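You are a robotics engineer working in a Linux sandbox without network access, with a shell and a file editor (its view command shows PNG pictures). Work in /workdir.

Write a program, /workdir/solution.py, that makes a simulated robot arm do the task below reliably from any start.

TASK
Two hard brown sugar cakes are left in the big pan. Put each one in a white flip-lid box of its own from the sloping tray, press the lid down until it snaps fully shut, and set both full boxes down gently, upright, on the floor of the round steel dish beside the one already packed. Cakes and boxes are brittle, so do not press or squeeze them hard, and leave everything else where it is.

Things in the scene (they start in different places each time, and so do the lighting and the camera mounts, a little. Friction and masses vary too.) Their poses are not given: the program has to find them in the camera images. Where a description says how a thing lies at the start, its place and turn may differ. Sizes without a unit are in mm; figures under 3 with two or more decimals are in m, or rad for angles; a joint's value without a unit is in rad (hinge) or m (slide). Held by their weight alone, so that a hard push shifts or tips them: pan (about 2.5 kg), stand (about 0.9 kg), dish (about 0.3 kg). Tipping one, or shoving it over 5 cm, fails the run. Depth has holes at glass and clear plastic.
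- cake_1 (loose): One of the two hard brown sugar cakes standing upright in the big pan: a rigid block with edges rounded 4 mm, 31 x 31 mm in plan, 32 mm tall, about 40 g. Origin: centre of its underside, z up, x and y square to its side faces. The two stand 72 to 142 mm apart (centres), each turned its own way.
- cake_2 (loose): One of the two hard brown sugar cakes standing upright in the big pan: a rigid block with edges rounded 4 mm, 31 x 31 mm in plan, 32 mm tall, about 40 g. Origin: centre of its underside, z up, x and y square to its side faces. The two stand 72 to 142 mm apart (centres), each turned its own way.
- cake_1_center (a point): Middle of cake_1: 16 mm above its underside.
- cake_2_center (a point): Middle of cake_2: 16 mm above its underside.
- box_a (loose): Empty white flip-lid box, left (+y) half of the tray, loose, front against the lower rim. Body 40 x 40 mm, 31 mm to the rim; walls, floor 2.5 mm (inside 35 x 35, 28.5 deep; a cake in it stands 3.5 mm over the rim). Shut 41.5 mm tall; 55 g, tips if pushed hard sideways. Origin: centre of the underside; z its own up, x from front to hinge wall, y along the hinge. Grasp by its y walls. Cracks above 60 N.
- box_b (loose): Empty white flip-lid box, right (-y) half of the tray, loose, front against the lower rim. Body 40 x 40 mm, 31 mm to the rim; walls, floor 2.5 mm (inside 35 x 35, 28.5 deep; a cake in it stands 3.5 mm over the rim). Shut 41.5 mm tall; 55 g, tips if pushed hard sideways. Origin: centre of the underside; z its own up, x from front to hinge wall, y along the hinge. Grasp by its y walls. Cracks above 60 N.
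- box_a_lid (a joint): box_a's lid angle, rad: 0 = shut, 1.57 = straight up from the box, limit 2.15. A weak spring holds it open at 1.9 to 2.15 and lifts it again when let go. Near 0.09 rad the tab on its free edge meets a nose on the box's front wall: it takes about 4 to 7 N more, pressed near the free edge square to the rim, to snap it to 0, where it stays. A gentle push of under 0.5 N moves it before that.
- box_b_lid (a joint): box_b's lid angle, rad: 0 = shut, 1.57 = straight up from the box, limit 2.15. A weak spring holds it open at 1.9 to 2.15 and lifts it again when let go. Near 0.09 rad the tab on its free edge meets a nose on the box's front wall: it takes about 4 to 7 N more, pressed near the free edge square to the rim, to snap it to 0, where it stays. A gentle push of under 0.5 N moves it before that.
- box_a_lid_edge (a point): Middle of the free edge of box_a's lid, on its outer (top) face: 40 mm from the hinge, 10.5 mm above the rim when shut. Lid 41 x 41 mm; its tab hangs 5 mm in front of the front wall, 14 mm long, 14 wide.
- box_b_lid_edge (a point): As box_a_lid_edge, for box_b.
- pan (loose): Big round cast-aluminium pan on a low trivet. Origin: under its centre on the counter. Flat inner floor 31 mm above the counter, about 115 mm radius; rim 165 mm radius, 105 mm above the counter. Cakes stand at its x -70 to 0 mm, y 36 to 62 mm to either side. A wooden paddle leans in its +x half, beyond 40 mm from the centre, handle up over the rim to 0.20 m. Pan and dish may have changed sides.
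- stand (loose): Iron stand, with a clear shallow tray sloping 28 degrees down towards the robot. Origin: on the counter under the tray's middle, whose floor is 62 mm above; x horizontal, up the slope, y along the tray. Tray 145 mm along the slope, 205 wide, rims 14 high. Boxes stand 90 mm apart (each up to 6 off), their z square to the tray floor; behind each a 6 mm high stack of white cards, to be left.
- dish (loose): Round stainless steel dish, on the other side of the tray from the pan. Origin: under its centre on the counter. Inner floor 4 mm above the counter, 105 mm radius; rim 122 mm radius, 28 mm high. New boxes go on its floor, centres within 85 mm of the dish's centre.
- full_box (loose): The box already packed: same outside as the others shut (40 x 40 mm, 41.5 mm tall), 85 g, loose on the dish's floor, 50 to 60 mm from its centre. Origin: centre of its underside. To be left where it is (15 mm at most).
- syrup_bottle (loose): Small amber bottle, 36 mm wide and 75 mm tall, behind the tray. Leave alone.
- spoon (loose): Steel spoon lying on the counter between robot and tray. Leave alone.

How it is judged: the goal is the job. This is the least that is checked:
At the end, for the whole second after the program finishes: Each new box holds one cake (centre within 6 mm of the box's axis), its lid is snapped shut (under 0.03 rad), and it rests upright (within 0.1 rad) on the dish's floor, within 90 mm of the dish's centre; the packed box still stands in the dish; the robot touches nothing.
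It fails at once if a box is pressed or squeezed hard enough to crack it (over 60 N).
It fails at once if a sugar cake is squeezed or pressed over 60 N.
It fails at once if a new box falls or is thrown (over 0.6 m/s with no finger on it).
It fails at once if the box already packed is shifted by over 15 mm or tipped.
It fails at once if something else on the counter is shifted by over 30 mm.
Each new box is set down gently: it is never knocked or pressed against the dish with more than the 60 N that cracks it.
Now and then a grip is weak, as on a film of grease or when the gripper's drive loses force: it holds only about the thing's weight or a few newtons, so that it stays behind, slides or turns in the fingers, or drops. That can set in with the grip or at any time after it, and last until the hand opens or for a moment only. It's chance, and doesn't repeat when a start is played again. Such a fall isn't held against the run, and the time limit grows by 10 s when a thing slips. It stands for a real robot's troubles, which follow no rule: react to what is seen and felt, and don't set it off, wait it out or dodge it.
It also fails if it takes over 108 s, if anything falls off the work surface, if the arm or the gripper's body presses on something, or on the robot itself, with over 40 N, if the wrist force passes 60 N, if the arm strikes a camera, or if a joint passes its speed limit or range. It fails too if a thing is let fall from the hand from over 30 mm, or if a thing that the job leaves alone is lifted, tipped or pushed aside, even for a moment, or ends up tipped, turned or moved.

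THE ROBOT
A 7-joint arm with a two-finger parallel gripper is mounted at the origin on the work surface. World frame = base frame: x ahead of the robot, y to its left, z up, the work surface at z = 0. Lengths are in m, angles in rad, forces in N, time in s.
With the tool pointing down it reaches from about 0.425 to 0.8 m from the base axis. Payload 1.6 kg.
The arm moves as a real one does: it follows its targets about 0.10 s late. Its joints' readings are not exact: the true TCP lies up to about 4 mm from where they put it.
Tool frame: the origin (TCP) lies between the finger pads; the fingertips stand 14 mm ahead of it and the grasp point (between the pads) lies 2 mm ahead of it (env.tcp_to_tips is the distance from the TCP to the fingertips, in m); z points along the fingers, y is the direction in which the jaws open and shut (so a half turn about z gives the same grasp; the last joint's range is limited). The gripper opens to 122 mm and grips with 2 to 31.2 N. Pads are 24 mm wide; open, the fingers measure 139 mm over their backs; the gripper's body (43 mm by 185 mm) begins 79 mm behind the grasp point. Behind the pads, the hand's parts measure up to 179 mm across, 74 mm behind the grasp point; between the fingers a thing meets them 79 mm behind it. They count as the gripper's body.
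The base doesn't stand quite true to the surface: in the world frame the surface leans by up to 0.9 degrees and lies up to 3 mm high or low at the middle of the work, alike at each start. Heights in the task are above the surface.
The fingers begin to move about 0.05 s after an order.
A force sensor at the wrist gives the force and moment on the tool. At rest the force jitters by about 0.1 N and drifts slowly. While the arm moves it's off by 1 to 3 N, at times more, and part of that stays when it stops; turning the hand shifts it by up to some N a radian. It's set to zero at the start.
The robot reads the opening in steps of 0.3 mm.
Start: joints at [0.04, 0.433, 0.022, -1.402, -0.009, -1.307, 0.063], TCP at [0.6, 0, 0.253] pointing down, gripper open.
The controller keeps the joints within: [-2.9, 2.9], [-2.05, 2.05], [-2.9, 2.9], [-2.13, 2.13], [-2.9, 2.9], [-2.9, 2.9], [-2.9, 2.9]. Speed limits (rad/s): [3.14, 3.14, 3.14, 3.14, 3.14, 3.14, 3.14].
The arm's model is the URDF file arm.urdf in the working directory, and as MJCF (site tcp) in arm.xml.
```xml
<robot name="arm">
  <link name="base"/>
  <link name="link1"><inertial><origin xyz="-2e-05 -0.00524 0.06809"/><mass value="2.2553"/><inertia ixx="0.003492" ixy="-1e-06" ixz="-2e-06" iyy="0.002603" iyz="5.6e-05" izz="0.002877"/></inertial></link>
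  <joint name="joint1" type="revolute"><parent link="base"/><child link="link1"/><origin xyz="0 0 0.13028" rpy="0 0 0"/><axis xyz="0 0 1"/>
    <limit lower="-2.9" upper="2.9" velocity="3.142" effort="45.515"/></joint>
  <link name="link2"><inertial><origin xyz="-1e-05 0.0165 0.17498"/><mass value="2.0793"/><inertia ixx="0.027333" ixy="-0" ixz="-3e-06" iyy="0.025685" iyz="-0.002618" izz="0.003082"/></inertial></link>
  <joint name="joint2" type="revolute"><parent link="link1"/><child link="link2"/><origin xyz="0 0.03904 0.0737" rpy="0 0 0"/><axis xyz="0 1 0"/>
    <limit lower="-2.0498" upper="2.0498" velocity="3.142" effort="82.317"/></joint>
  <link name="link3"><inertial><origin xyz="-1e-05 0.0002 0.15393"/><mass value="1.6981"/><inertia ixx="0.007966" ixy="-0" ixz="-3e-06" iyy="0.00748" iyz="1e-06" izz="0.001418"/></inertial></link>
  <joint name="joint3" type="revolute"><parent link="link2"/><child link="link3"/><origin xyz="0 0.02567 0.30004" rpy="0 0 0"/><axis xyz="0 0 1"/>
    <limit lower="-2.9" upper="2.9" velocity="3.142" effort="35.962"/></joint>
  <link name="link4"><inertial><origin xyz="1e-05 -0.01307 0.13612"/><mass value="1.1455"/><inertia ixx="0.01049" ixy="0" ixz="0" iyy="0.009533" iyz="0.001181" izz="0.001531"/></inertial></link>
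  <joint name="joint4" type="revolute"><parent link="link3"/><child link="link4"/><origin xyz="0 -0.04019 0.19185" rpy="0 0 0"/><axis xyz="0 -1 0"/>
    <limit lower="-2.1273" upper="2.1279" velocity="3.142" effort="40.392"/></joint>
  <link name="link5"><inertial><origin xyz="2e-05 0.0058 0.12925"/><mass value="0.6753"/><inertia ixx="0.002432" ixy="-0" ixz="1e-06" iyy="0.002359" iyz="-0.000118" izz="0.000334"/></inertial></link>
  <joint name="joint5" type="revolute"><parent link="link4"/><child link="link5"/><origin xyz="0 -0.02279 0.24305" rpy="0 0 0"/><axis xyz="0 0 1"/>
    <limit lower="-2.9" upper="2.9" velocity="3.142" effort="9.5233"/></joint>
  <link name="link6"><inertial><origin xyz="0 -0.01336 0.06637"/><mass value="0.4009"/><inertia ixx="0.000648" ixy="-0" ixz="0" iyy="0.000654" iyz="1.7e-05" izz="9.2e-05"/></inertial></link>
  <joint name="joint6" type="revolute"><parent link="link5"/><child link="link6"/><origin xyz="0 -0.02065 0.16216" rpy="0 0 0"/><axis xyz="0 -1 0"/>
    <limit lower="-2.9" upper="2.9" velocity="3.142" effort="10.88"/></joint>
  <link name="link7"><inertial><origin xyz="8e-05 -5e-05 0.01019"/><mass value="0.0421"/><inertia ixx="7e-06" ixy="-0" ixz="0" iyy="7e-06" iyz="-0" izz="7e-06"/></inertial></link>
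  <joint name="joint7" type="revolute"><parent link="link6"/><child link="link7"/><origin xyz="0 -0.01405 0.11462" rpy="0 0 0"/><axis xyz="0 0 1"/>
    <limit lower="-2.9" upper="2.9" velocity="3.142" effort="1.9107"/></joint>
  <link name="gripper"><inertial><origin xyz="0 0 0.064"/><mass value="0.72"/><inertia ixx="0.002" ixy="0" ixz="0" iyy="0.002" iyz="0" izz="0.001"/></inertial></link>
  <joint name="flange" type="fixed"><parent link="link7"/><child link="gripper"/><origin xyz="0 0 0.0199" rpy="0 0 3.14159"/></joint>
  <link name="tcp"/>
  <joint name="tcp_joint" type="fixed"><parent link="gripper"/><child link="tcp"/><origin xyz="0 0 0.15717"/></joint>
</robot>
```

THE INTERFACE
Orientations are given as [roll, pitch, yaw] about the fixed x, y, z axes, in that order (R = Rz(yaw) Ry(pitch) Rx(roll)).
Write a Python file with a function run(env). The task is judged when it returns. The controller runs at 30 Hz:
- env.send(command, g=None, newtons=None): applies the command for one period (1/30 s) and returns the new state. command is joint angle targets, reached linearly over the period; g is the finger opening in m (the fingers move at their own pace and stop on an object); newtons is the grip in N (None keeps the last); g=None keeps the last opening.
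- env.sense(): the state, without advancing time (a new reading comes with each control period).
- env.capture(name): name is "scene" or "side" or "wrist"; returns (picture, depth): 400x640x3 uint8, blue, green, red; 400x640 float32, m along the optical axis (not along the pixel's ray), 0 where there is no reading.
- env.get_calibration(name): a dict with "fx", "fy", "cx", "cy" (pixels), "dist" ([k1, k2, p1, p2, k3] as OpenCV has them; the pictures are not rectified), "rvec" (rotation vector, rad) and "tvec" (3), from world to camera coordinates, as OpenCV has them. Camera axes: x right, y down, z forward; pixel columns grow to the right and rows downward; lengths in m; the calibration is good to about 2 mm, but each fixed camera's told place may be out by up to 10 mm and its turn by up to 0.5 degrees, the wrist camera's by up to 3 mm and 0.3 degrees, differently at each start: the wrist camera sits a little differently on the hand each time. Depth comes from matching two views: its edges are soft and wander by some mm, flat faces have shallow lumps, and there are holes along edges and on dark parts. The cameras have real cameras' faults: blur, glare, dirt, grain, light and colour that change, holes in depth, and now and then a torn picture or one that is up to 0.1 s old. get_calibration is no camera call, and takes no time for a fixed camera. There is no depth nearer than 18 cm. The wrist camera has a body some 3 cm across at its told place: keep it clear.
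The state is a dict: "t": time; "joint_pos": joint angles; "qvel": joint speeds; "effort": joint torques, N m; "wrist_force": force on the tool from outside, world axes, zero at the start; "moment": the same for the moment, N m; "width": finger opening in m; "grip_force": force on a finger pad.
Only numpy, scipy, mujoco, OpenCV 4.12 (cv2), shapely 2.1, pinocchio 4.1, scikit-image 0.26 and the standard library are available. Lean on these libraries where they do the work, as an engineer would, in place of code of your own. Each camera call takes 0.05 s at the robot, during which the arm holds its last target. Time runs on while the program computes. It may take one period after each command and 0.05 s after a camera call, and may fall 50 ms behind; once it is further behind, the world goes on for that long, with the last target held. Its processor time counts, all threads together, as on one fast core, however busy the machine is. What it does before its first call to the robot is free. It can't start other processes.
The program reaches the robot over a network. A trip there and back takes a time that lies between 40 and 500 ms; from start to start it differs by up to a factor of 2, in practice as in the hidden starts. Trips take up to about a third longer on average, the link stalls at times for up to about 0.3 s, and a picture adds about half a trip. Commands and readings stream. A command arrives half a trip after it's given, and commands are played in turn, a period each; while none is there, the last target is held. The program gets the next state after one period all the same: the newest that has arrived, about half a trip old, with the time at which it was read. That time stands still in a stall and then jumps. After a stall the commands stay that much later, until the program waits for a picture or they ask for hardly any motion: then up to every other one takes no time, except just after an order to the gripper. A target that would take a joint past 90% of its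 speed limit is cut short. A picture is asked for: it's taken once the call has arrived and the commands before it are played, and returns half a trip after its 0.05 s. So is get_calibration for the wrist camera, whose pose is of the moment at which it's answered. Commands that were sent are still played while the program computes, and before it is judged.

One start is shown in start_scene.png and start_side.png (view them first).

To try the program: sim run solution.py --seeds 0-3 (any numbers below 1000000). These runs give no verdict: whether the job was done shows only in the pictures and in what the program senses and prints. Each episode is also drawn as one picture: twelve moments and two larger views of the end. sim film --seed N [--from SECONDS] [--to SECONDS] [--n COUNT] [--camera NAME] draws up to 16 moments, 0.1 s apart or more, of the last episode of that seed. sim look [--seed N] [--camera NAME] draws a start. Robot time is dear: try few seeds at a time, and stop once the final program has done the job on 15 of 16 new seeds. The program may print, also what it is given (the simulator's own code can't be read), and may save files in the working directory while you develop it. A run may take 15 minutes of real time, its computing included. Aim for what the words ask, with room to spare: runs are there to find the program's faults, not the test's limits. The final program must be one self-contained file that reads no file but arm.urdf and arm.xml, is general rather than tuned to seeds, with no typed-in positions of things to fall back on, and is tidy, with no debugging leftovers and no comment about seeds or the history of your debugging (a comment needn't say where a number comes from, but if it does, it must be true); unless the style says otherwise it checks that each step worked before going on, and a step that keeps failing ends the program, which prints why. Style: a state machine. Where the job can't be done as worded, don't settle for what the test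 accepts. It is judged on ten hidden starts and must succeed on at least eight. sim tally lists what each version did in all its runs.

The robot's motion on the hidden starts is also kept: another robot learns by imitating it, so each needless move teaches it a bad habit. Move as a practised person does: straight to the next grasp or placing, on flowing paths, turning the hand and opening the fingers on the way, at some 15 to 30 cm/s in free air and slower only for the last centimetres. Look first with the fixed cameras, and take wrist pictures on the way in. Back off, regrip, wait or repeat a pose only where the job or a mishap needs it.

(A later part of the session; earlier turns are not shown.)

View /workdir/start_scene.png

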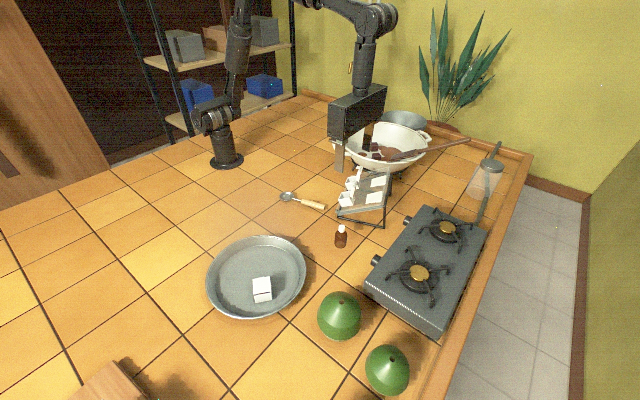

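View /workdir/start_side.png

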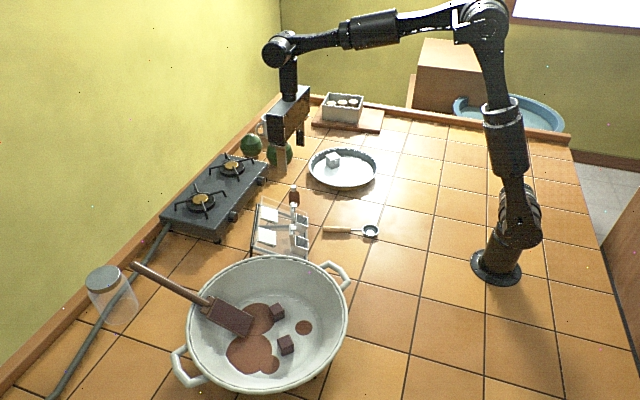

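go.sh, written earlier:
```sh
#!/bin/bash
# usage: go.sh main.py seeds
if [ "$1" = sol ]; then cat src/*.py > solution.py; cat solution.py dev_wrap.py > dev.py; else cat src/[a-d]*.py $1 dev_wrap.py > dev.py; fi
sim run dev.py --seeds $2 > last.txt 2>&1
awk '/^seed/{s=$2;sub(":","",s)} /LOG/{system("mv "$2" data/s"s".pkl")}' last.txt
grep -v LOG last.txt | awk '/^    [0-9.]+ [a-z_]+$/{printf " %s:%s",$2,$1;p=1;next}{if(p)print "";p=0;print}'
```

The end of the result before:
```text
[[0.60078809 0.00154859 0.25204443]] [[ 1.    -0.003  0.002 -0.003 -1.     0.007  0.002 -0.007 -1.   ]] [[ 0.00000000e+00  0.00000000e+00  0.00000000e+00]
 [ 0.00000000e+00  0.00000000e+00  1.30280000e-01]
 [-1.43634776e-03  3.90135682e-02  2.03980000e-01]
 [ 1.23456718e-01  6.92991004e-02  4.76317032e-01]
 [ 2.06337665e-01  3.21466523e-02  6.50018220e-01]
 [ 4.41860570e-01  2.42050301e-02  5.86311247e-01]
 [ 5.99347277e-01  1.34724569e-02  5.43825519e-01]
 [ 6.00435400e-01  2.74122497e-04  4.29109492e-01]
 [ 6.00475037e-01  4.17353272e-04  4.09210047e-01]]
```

```bash
cd /workdir; ls . src; sed -i 's/tilt=np.pi)/roll=np.pi)/' src/c_arm.py; ./go.sh ex1.py 5
cat > u.py <<'E'
import glob,pickle,sys,time
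exec(''.join(open(f).read() for f in sorted(glob.glob('src/*.py'))))
np.set_printoptions(precision=2,suppress=True,linewidth=170)
KIN=Kinematics(.014)
def load(s):
    D=pickle.load(open(f'data/s{s}.pkl','rb'))
    cam=inv(KIN.forward(D['log'][0][3]['joint_pos']))@pose_of(D['cal']['wrist']); D['cam']=cam
    V=[]
    for n,im,d,st,i in D['pics']:
        c=D['cal'][n]; h=KIN.forward(st['joint_pos'])
        v=View(im,d,lens_of(c),h@cam if n=='wrist' else pose_of(c)); v.name=n; v.st=st; v.i=i; v.hand=h; V.append(v)
    D['V']=V; D['W']=[v for v in V if v.name=='wrist']
    return D
def tile(ims,n,f):
    ims=list(ims); ims+= [ims[0]*0]*(-len(ims)%n)
    cv2.imwrite('pics/'+f,np.vstack([np.hstack(ims[i:i+n]) for i in range(0,len(ims),n)]))
def dcol(z,a=.17,b=.33):
    c=cv2.applyColorMap(np.clip((z-a)/(b-a)*255,0,255).astype('u1'),cv2.COLORMAP_TURBO); c[z==0]=0; return c
E
cat > t2.py <<'E'
exec(open('u.py').read())
D=load(5); tile([v.picture for v in D['W']],3,'a.png'); tile([dcol(v.depth) for v in D['W']],3,'b.png')
for i in range(0,D['W'][1].i+8,2):
    q,g,n,s=D['log'][i]; print(i,round(s['t'],2),KIN.forward(q)[:3,3]*1e3,(KIN.forward(s['joint_pos'])-KIN.forward(q))[:3,3]*1e3,round(g*1e3),round(s['width']*1e3,1),s['wrist_force'])
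for v in D['W']: print(v.i,v.st['t']-D['log'][v.i-1][3]['t'],(v.hand-KIN.forward(D['log'][v.i-1][0]))[:3,3]*1e3,(KIN.forward(D['log'][v.i+11][3]['joint_pos'])-KIN.forward(D['log'][v.i-1][0]))[:3,3]*1e3)
E
python t2.py
```

View /workdir/pics/a.png

View /workdir/pics/b.png

```text
.:
arm.urdf
arm.xml
data
dev_wrap.py
ex1.py
go.sh
grab.py
pics
src
start_scene.png
start_side.png
t1.py
v.py
v2.py

src:
a_base.py
b_survey.py
c_arm.py
seed 5: ran (25.64 s, 0.45 s of it while the program computed)
  peaks (forces smoothed over 0.04 s; joint_speed as a share of its limit): {'wrist_N': 2.49, 'joint_speed': 0.69}
  printed:
    [[-6.000e-04 -9.670e-01 -2.548e-01  6.830e-02]
     [-1.000e+00  5.000e-04  5.000e-04 -2.200e-02]
     [-3.000e-04  2.548e-01 -9.670e-01  1.518e-01]
     [ 0.000e+00  0.000e+00  0.000e+00  1.000e+00]]
    END t=23.7
seed 5 drawn, picture: /workdir/pics/film_21_5.png
1 run
0 1.27 [600.75   1.68 237.98] [ 0.13 -0.04  0.23] 122 121.8 [ 0.02 -0.25 -0.18]
2 1.32 [600.22   2.21 237.41] [ 0.66 -0.55  0.79] 121 121.8 [-0.09 -0.02 -0.14]
4 1.38 [598.09   4.28 235.21] [ 2.79 -2.58  2.99] 118 121.8 [-0.11 -0.23 -0.15]
6 1.43 [593.43   8.82 230.38] [ 7.45 -7.17  7.82] 111 121.8 [-0.14 -0.28 -0.25]
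8 1.53 [586.    16.06 222.68] [ 15.4  -13.59  15.43] 99 121.5 [ 0.22 -0.48 -0.31]
10 1.59 [576.46  25.37 212.79] [ 26.44 -22.82  25.68] 85 119.7 [ 1.4  -0.32  0.57]
12 1.67 [566.07  35.5  202.01] [ 33.56 -31.2   33.7 ] 69 114.8 [ 1.13 -0.03 -0.17]
14 1.74 [556.43  44.9  192.02] [ 36.92 -34.52  36.78] 54 105.7 [-0.03 -0.74  1.48]
16 1.78 [548.83  52.32 184.14] [ 39.55 -36.72  39.61] 43 98.8 [-0.85 -2.09  0.35]
18 1.87 [543.96  57.07 179.1 ] [ 32.09 -28.5   32.7 ] 36 83.1 [0.26 0.17 0.11]
20 1.92 [541.67  59.3  176.72] [ 24.77 -22.76  27.38] 32 73.6 [0.22 0.34 0.48]
22 1.98 [541.04  59.93 176.06] [ 15.73 -12.54  18.52] 31 60.4 [-0.41 -0.6   0.94]
24 2.08 [540.98  59.98 176.  ] [5.48 2.51 9.05] 31 42.9 [-0.15  1.8   0.6 ]
26 2.5 [540.98  59.98 176.  ] [0.16 1.3  1.1 ] 31 31.1 [-0.06  0.02  0.33]
28 2.58 [540.98  59.98 176.  ] [0.09 0.67 0.93] 31 31.1 [-0.08 -0.07  0.41]
30 2.65 [540.98  59.98 176.  ] [0.04 0.29 0.81] 31 31.1 [-0.22 -0.25  0.36]
32 2.7 [540.98  59.98 176.  ] [0.04 0.   0.75] 31 31.1 [-0.02 -0.17  0.06]
34 2.76 [540.98  59.98 176.  ] [ 0.02 -0.25  0.7 ] 31 31.1 [-0.19 -0.3  -0.05]
36 2.83 [540.98  59.98 176.  ] [ 0.03 -0.47  0.66] 31 31.1 [-0.12 -0.26  0.03]
38 3.19 [540.98  59.98 176.  ] [ 0.03 -0.46  0.56] 31 31.1 [-0.17 -0.49  0.12]
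40 3.27 [540.98  59.98 176.  ] [ 0.06 -0.3   0.56] 31 31.1 [-0.23 -0.05 -0.07]
42 3.33 [540.98  59.98 176.  ] [ 0.03 -0.3   0.54] 31 31.1 [-0.18 -0.27  0.15]
44 3.39 [540.98  59.98 176.  ] [ 0.04 -0.24  0.55] 31 31.1 [-0.21 -0.37 -0.03]
25 0.3666999999999998 [0.24 1.71 1.32] [ 0.03 -0.47  0.66]
37 0.29170000000000007 [ 0.03 -0.71  0.58] [ 0.04 -0.24  0.55]
69 0.34999999999999964 [ 0.03  0.44 -0.64] [ 0.14 -0.03 -0.32]
113 0.27500000000000036 [-0.76 -0.95  0.94] [-0.05  0.07 -0.01]
163 0.3750000000000009 [ 1.19 -2.72  0.56] [ 0.21 -1.37  0.07]
225 0.3583999999999996 [ 0.4  -0.16 -5.16] [ 0.06  0.1  -0.2 ]
300 0.2917000000000005 [2.96 5.64 2.07] [-0.81 -0.95 -0.26]
332 0.2917000000000005 [-0.38 -0.78  0.03] [0.39 0.06 0.11]
364 0.3332999999999977 [-0.03 -0.67 -1.89] [ 0.28  0.32 -0.32]
460 0.33330000000000126 [ 0.   -2.76  1.74] [ 0.32 -1.41 -0.01]
497 0.27500000000000213 [ 0.64 -0.39 -2.46] [ 0.04  0.53 -0.58]
548 0.30829999999999913 [-0.89  2.13 -1.37] [ 0.98 -2.9  -0.05]
```

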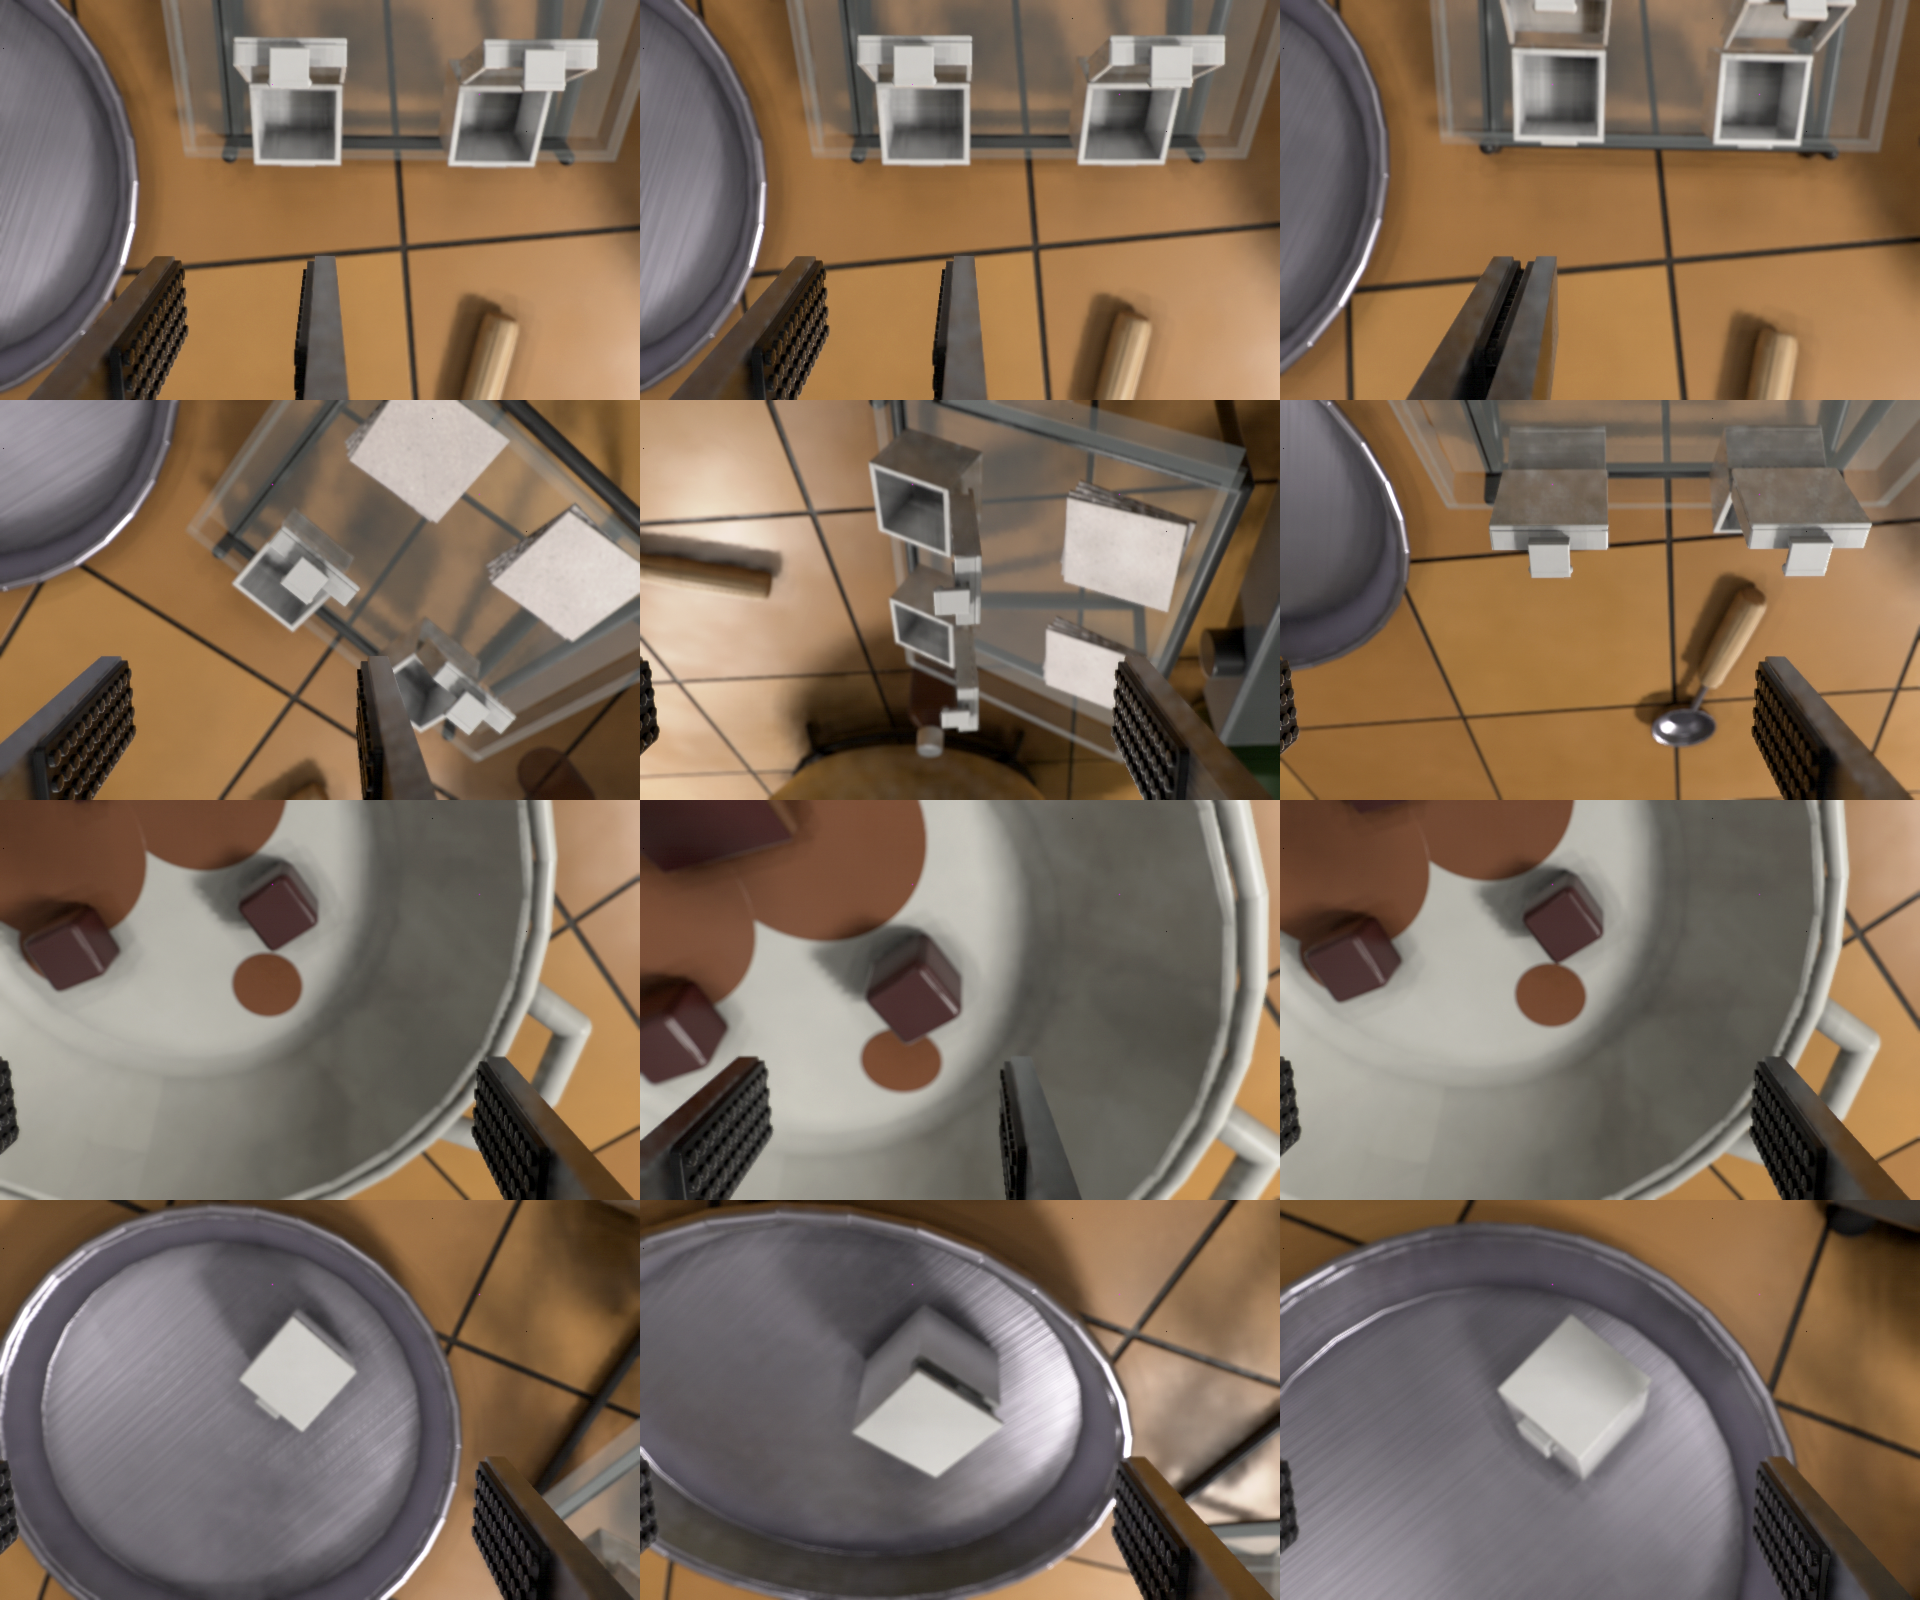

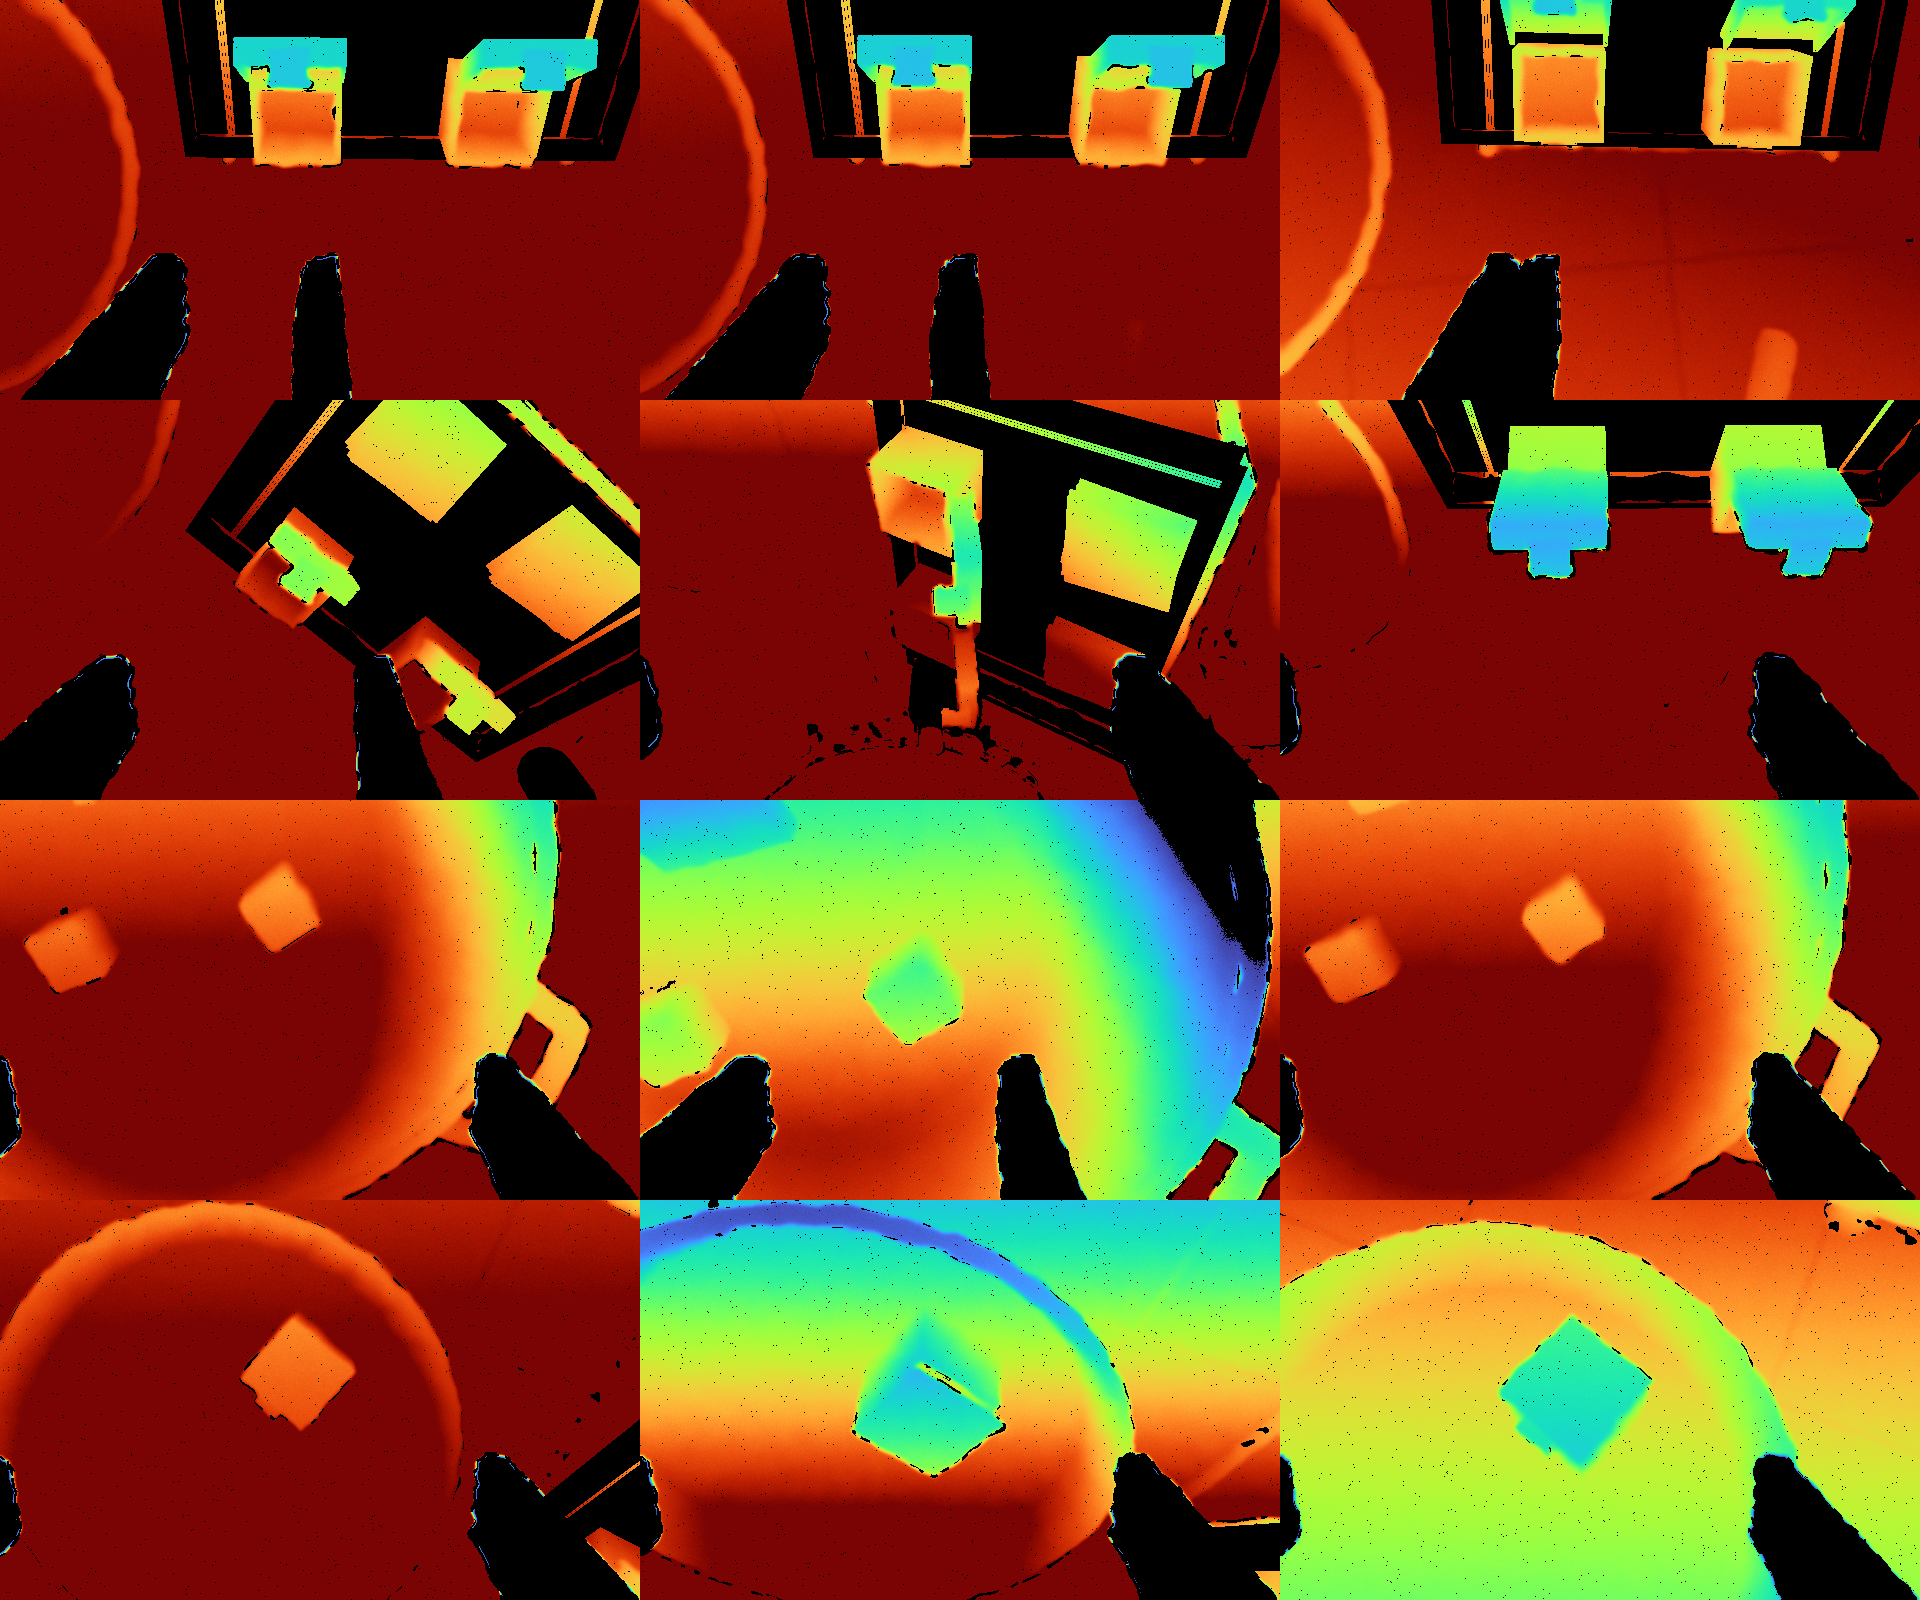

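```bash
cd /workdir; cp data/s5.pkl data/sx5.pkl; python -c "import matplotlib" ; cat >> u.py <<'E'
def plot(series,f,w=1500,h=130):
    out=[]
    for name,t,ys in series:
        ys=np.array(ys).reshape(len(t),-1); im=np.full((h,w,3),255,'u1'); lo,hi=ys.min(),ys.max()+1e-9
        X=lambda tt:(tt-t[0])/(t[-1]-t[0])*(w-1); Y=lambda y:(hi-y)/(hi-lo)*(h-10)+5
        for k in range(int(t[0])+1,int(t[-1])+1):
            cv2.line(im,(int(X(k)),0),(int(X(k)),h),(225,)*3); cv2.putText(im,str(k),(int(X(k)),h-3),0,.35,(90,)*3)
        cv2.line(im,(0,int(Y(0))),(w,int(Y(0))),(190,)*3)
        for y,c in zip(ys.T,[(0,0,220),(0,160,0),(220,0,0),(0,0,0)]): cv2.polylines(im,[np.c_[X(t),Y(y)].astype('i4')],False,c,1,16)
        cv2.putText(im,f'{name} [{lo:.3g},{hi:.3g}]',(3,12),0,.45,(0,0,0)); im[-1]=0; out.append(im)
    cv2.imwrite('pics/'+f,np.vstack(out))
E
cat > t3.py <<'E'
exec(open('u.py').read())
D=load('x5');L=D['log']
t=np.array([l[3]['t'] for l in L]);Q=np.array([l[0] for l in L]);M=np.array([l[3]['joint_pos'] for l in L]);V=np.array([l[3]['qvel'] for l in L])
for k in (0,6,9,11):
    i=D['W'][k].i; print('move',(Q[i-1]-Q[i-15]))
    for j in range(i-1,i+12,1 if k==6 else 3): print(round(t[j],2),(M[j]-Q[j])*1e3)
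# side profile of the boxes
im=np.full((700,1400,3),255,'u1')
v=D['W'][1]; P=v.points; P=P[P[:,2]>.11]; c=P.mean(0); u=np.linalg.svd(P[:,:2]-c[:2],full_matrices=False)[2][0]; yaw=wrap(bearing(u)-np.pi/2,np.pi); print(yaw,c)
F=frame(c,yaw)
for k,col in zip((1,2,4,5),[(0,0,255),(0,160,0),(255,0,0),(0,0,0)]):
    P=apply(inv(F),D['W'][k].points)*1e3; P=P[(abs(P[:,0])<55)&(P[:,1]>15)&(P[:,1]<80)&(P[:,2]>-100)&(P[:,2]<15)]
    im[(100-P[:,2]*6).astype(int).clip(0,699),(350+P[:,0]*6).astype(int)]=col
    im[(100-P[:,2]*6).astype(int).clip(0,699),(750+P[:,1]*6).astype(int)]=col
cv2.imwrite('pics/a.png',im)
W=D['W']
tile([cv2.resize(a,None,fx=3,fy=3,interpolation=cv2.INTER_CUBIC) for a in (W[1].picture[10:190,190:370],W[2].picture[0:180,190:370],W[4].picture[130:310,210:390],W[1].picture[220:400,30:210],W[1].picture[220:400,230:410],W[2].picture[220:400,130:310])],3,'b.png')
E
python t3.py
```

View /workdir/pics/a.png

View /workdir/pics/b.png

```text
move [ 0.11 -0.07 -0.02 -0.22 -0.04  0.23  0.18]
2.08 [ -8.     9.2    1.93  42.33  20.35 -47.08 -38.18]
2.52 [ 2.83 -0.99 -1.23  1.37  0.71 -1.23 -0.12]
2.65 [ 1.52 -0.99 -1.22  0.69  0.4  -0.7  -0.07]
2.72 [ 0.87 -0.99 -1.24  0.45  0.26 -0.49 -0.04]
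2.83 [ 0.27 -0.99 -1.23  0.24  0.18 -0.3  -0.03]
move [-0.12  0.01  0.03  0.04 -0.02  0.02 -0.  ]
13.25 [ 29.03 -14.94 -24.58 -15.04  12.86  -5.36 -12.36]
13.58 [ 9.3  -4.43  3.81 -2.26  2.75 -0.49 -1.49]
13.59 [ 9.26 -4.03  4.57 -1.98  3.6  -0.3  -1.9 ]
13.62 [ 8.64 -3.05  4.06 -1.62  1.45 -0.08 -2.96]
13.68 [ 5.48 -2.1   3.34 -1.49 -0.29 -0.41 -2.45]
13.7 [ 3.6  -1.73  3.47 -1.23  0.17 -0.2  -2.29]
13.73 [ 1.51 -1.25  3.39 -0.93 -0.12 -0.21 -1.98]
13.77 [-0.47 -0.89  3.44 -0.83  0.11 -0.29 -1.69]
13.81 [-2.56 -0.51  3.37 -0.64 -0.1  -0.21 -1.43]
13.84 [-4.01 -0.3   3.31 -0.52  0.21 -0.23 -1.29]
13.87 [-4.42 -0.14  2.89 -0.47 -0.5  -0.23 -1.04]
13.9 [-4.52 -0.05  2.62 -0.41 -0.27 -0.28 -0.94]
13.94 [-4.18  0.01  2.73 -0.26 -0.15 -0.21 -0.89]
move [ 0.1   0.06 -0.03  0.1   0.01 -0.02 -0.04]
19.45 [-43.5  -37.16  30.21 -46.99 -15.44   7.67  25.79]
19.89 [-8.28 -1.8  -1.04 -1.35 -0.65 -0.11 -0.56]
19.98 [-7.34 -0.83 -1.79 -0.77 -0.72 -0.12 -0.19]
20.08 [-3.71 -0.29 -1.54 -0.48  0.01 -0.16 -0.21]
20.19 [-0.78 -0.   -1.55 -0.19 -0.04 -0.14 -0.18]
move [ 0.03 -0.1  -0.01 -0.32  0.    0.51  0.01]
23.0 [  -1.22   19.57   -2.83   72.9     5.71 -135.01   -7.4 ]
23.41 [ 3.64  2.23 -2.9   2.71  0.58 -4.85 -0.8 ]
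23.49 [ 1.68  1.39 -2.9   1.76  0.37 -3.31 -0.49]
23.62 [-1.77  0.56 -1.69  0.89  0.21 -1.92 -0.31]
23.72 [-3.6   0.23 -1.28  0.49  0.09 -1.23 -0.2 ]
-0.05664942907760473 [0.61 0.   0.12]
Traceback (most recent call last):
  File "<string>", line 1, in <module>
    import matplotlib
ModuleNotFoundError: No module named 'matplotlib'
```

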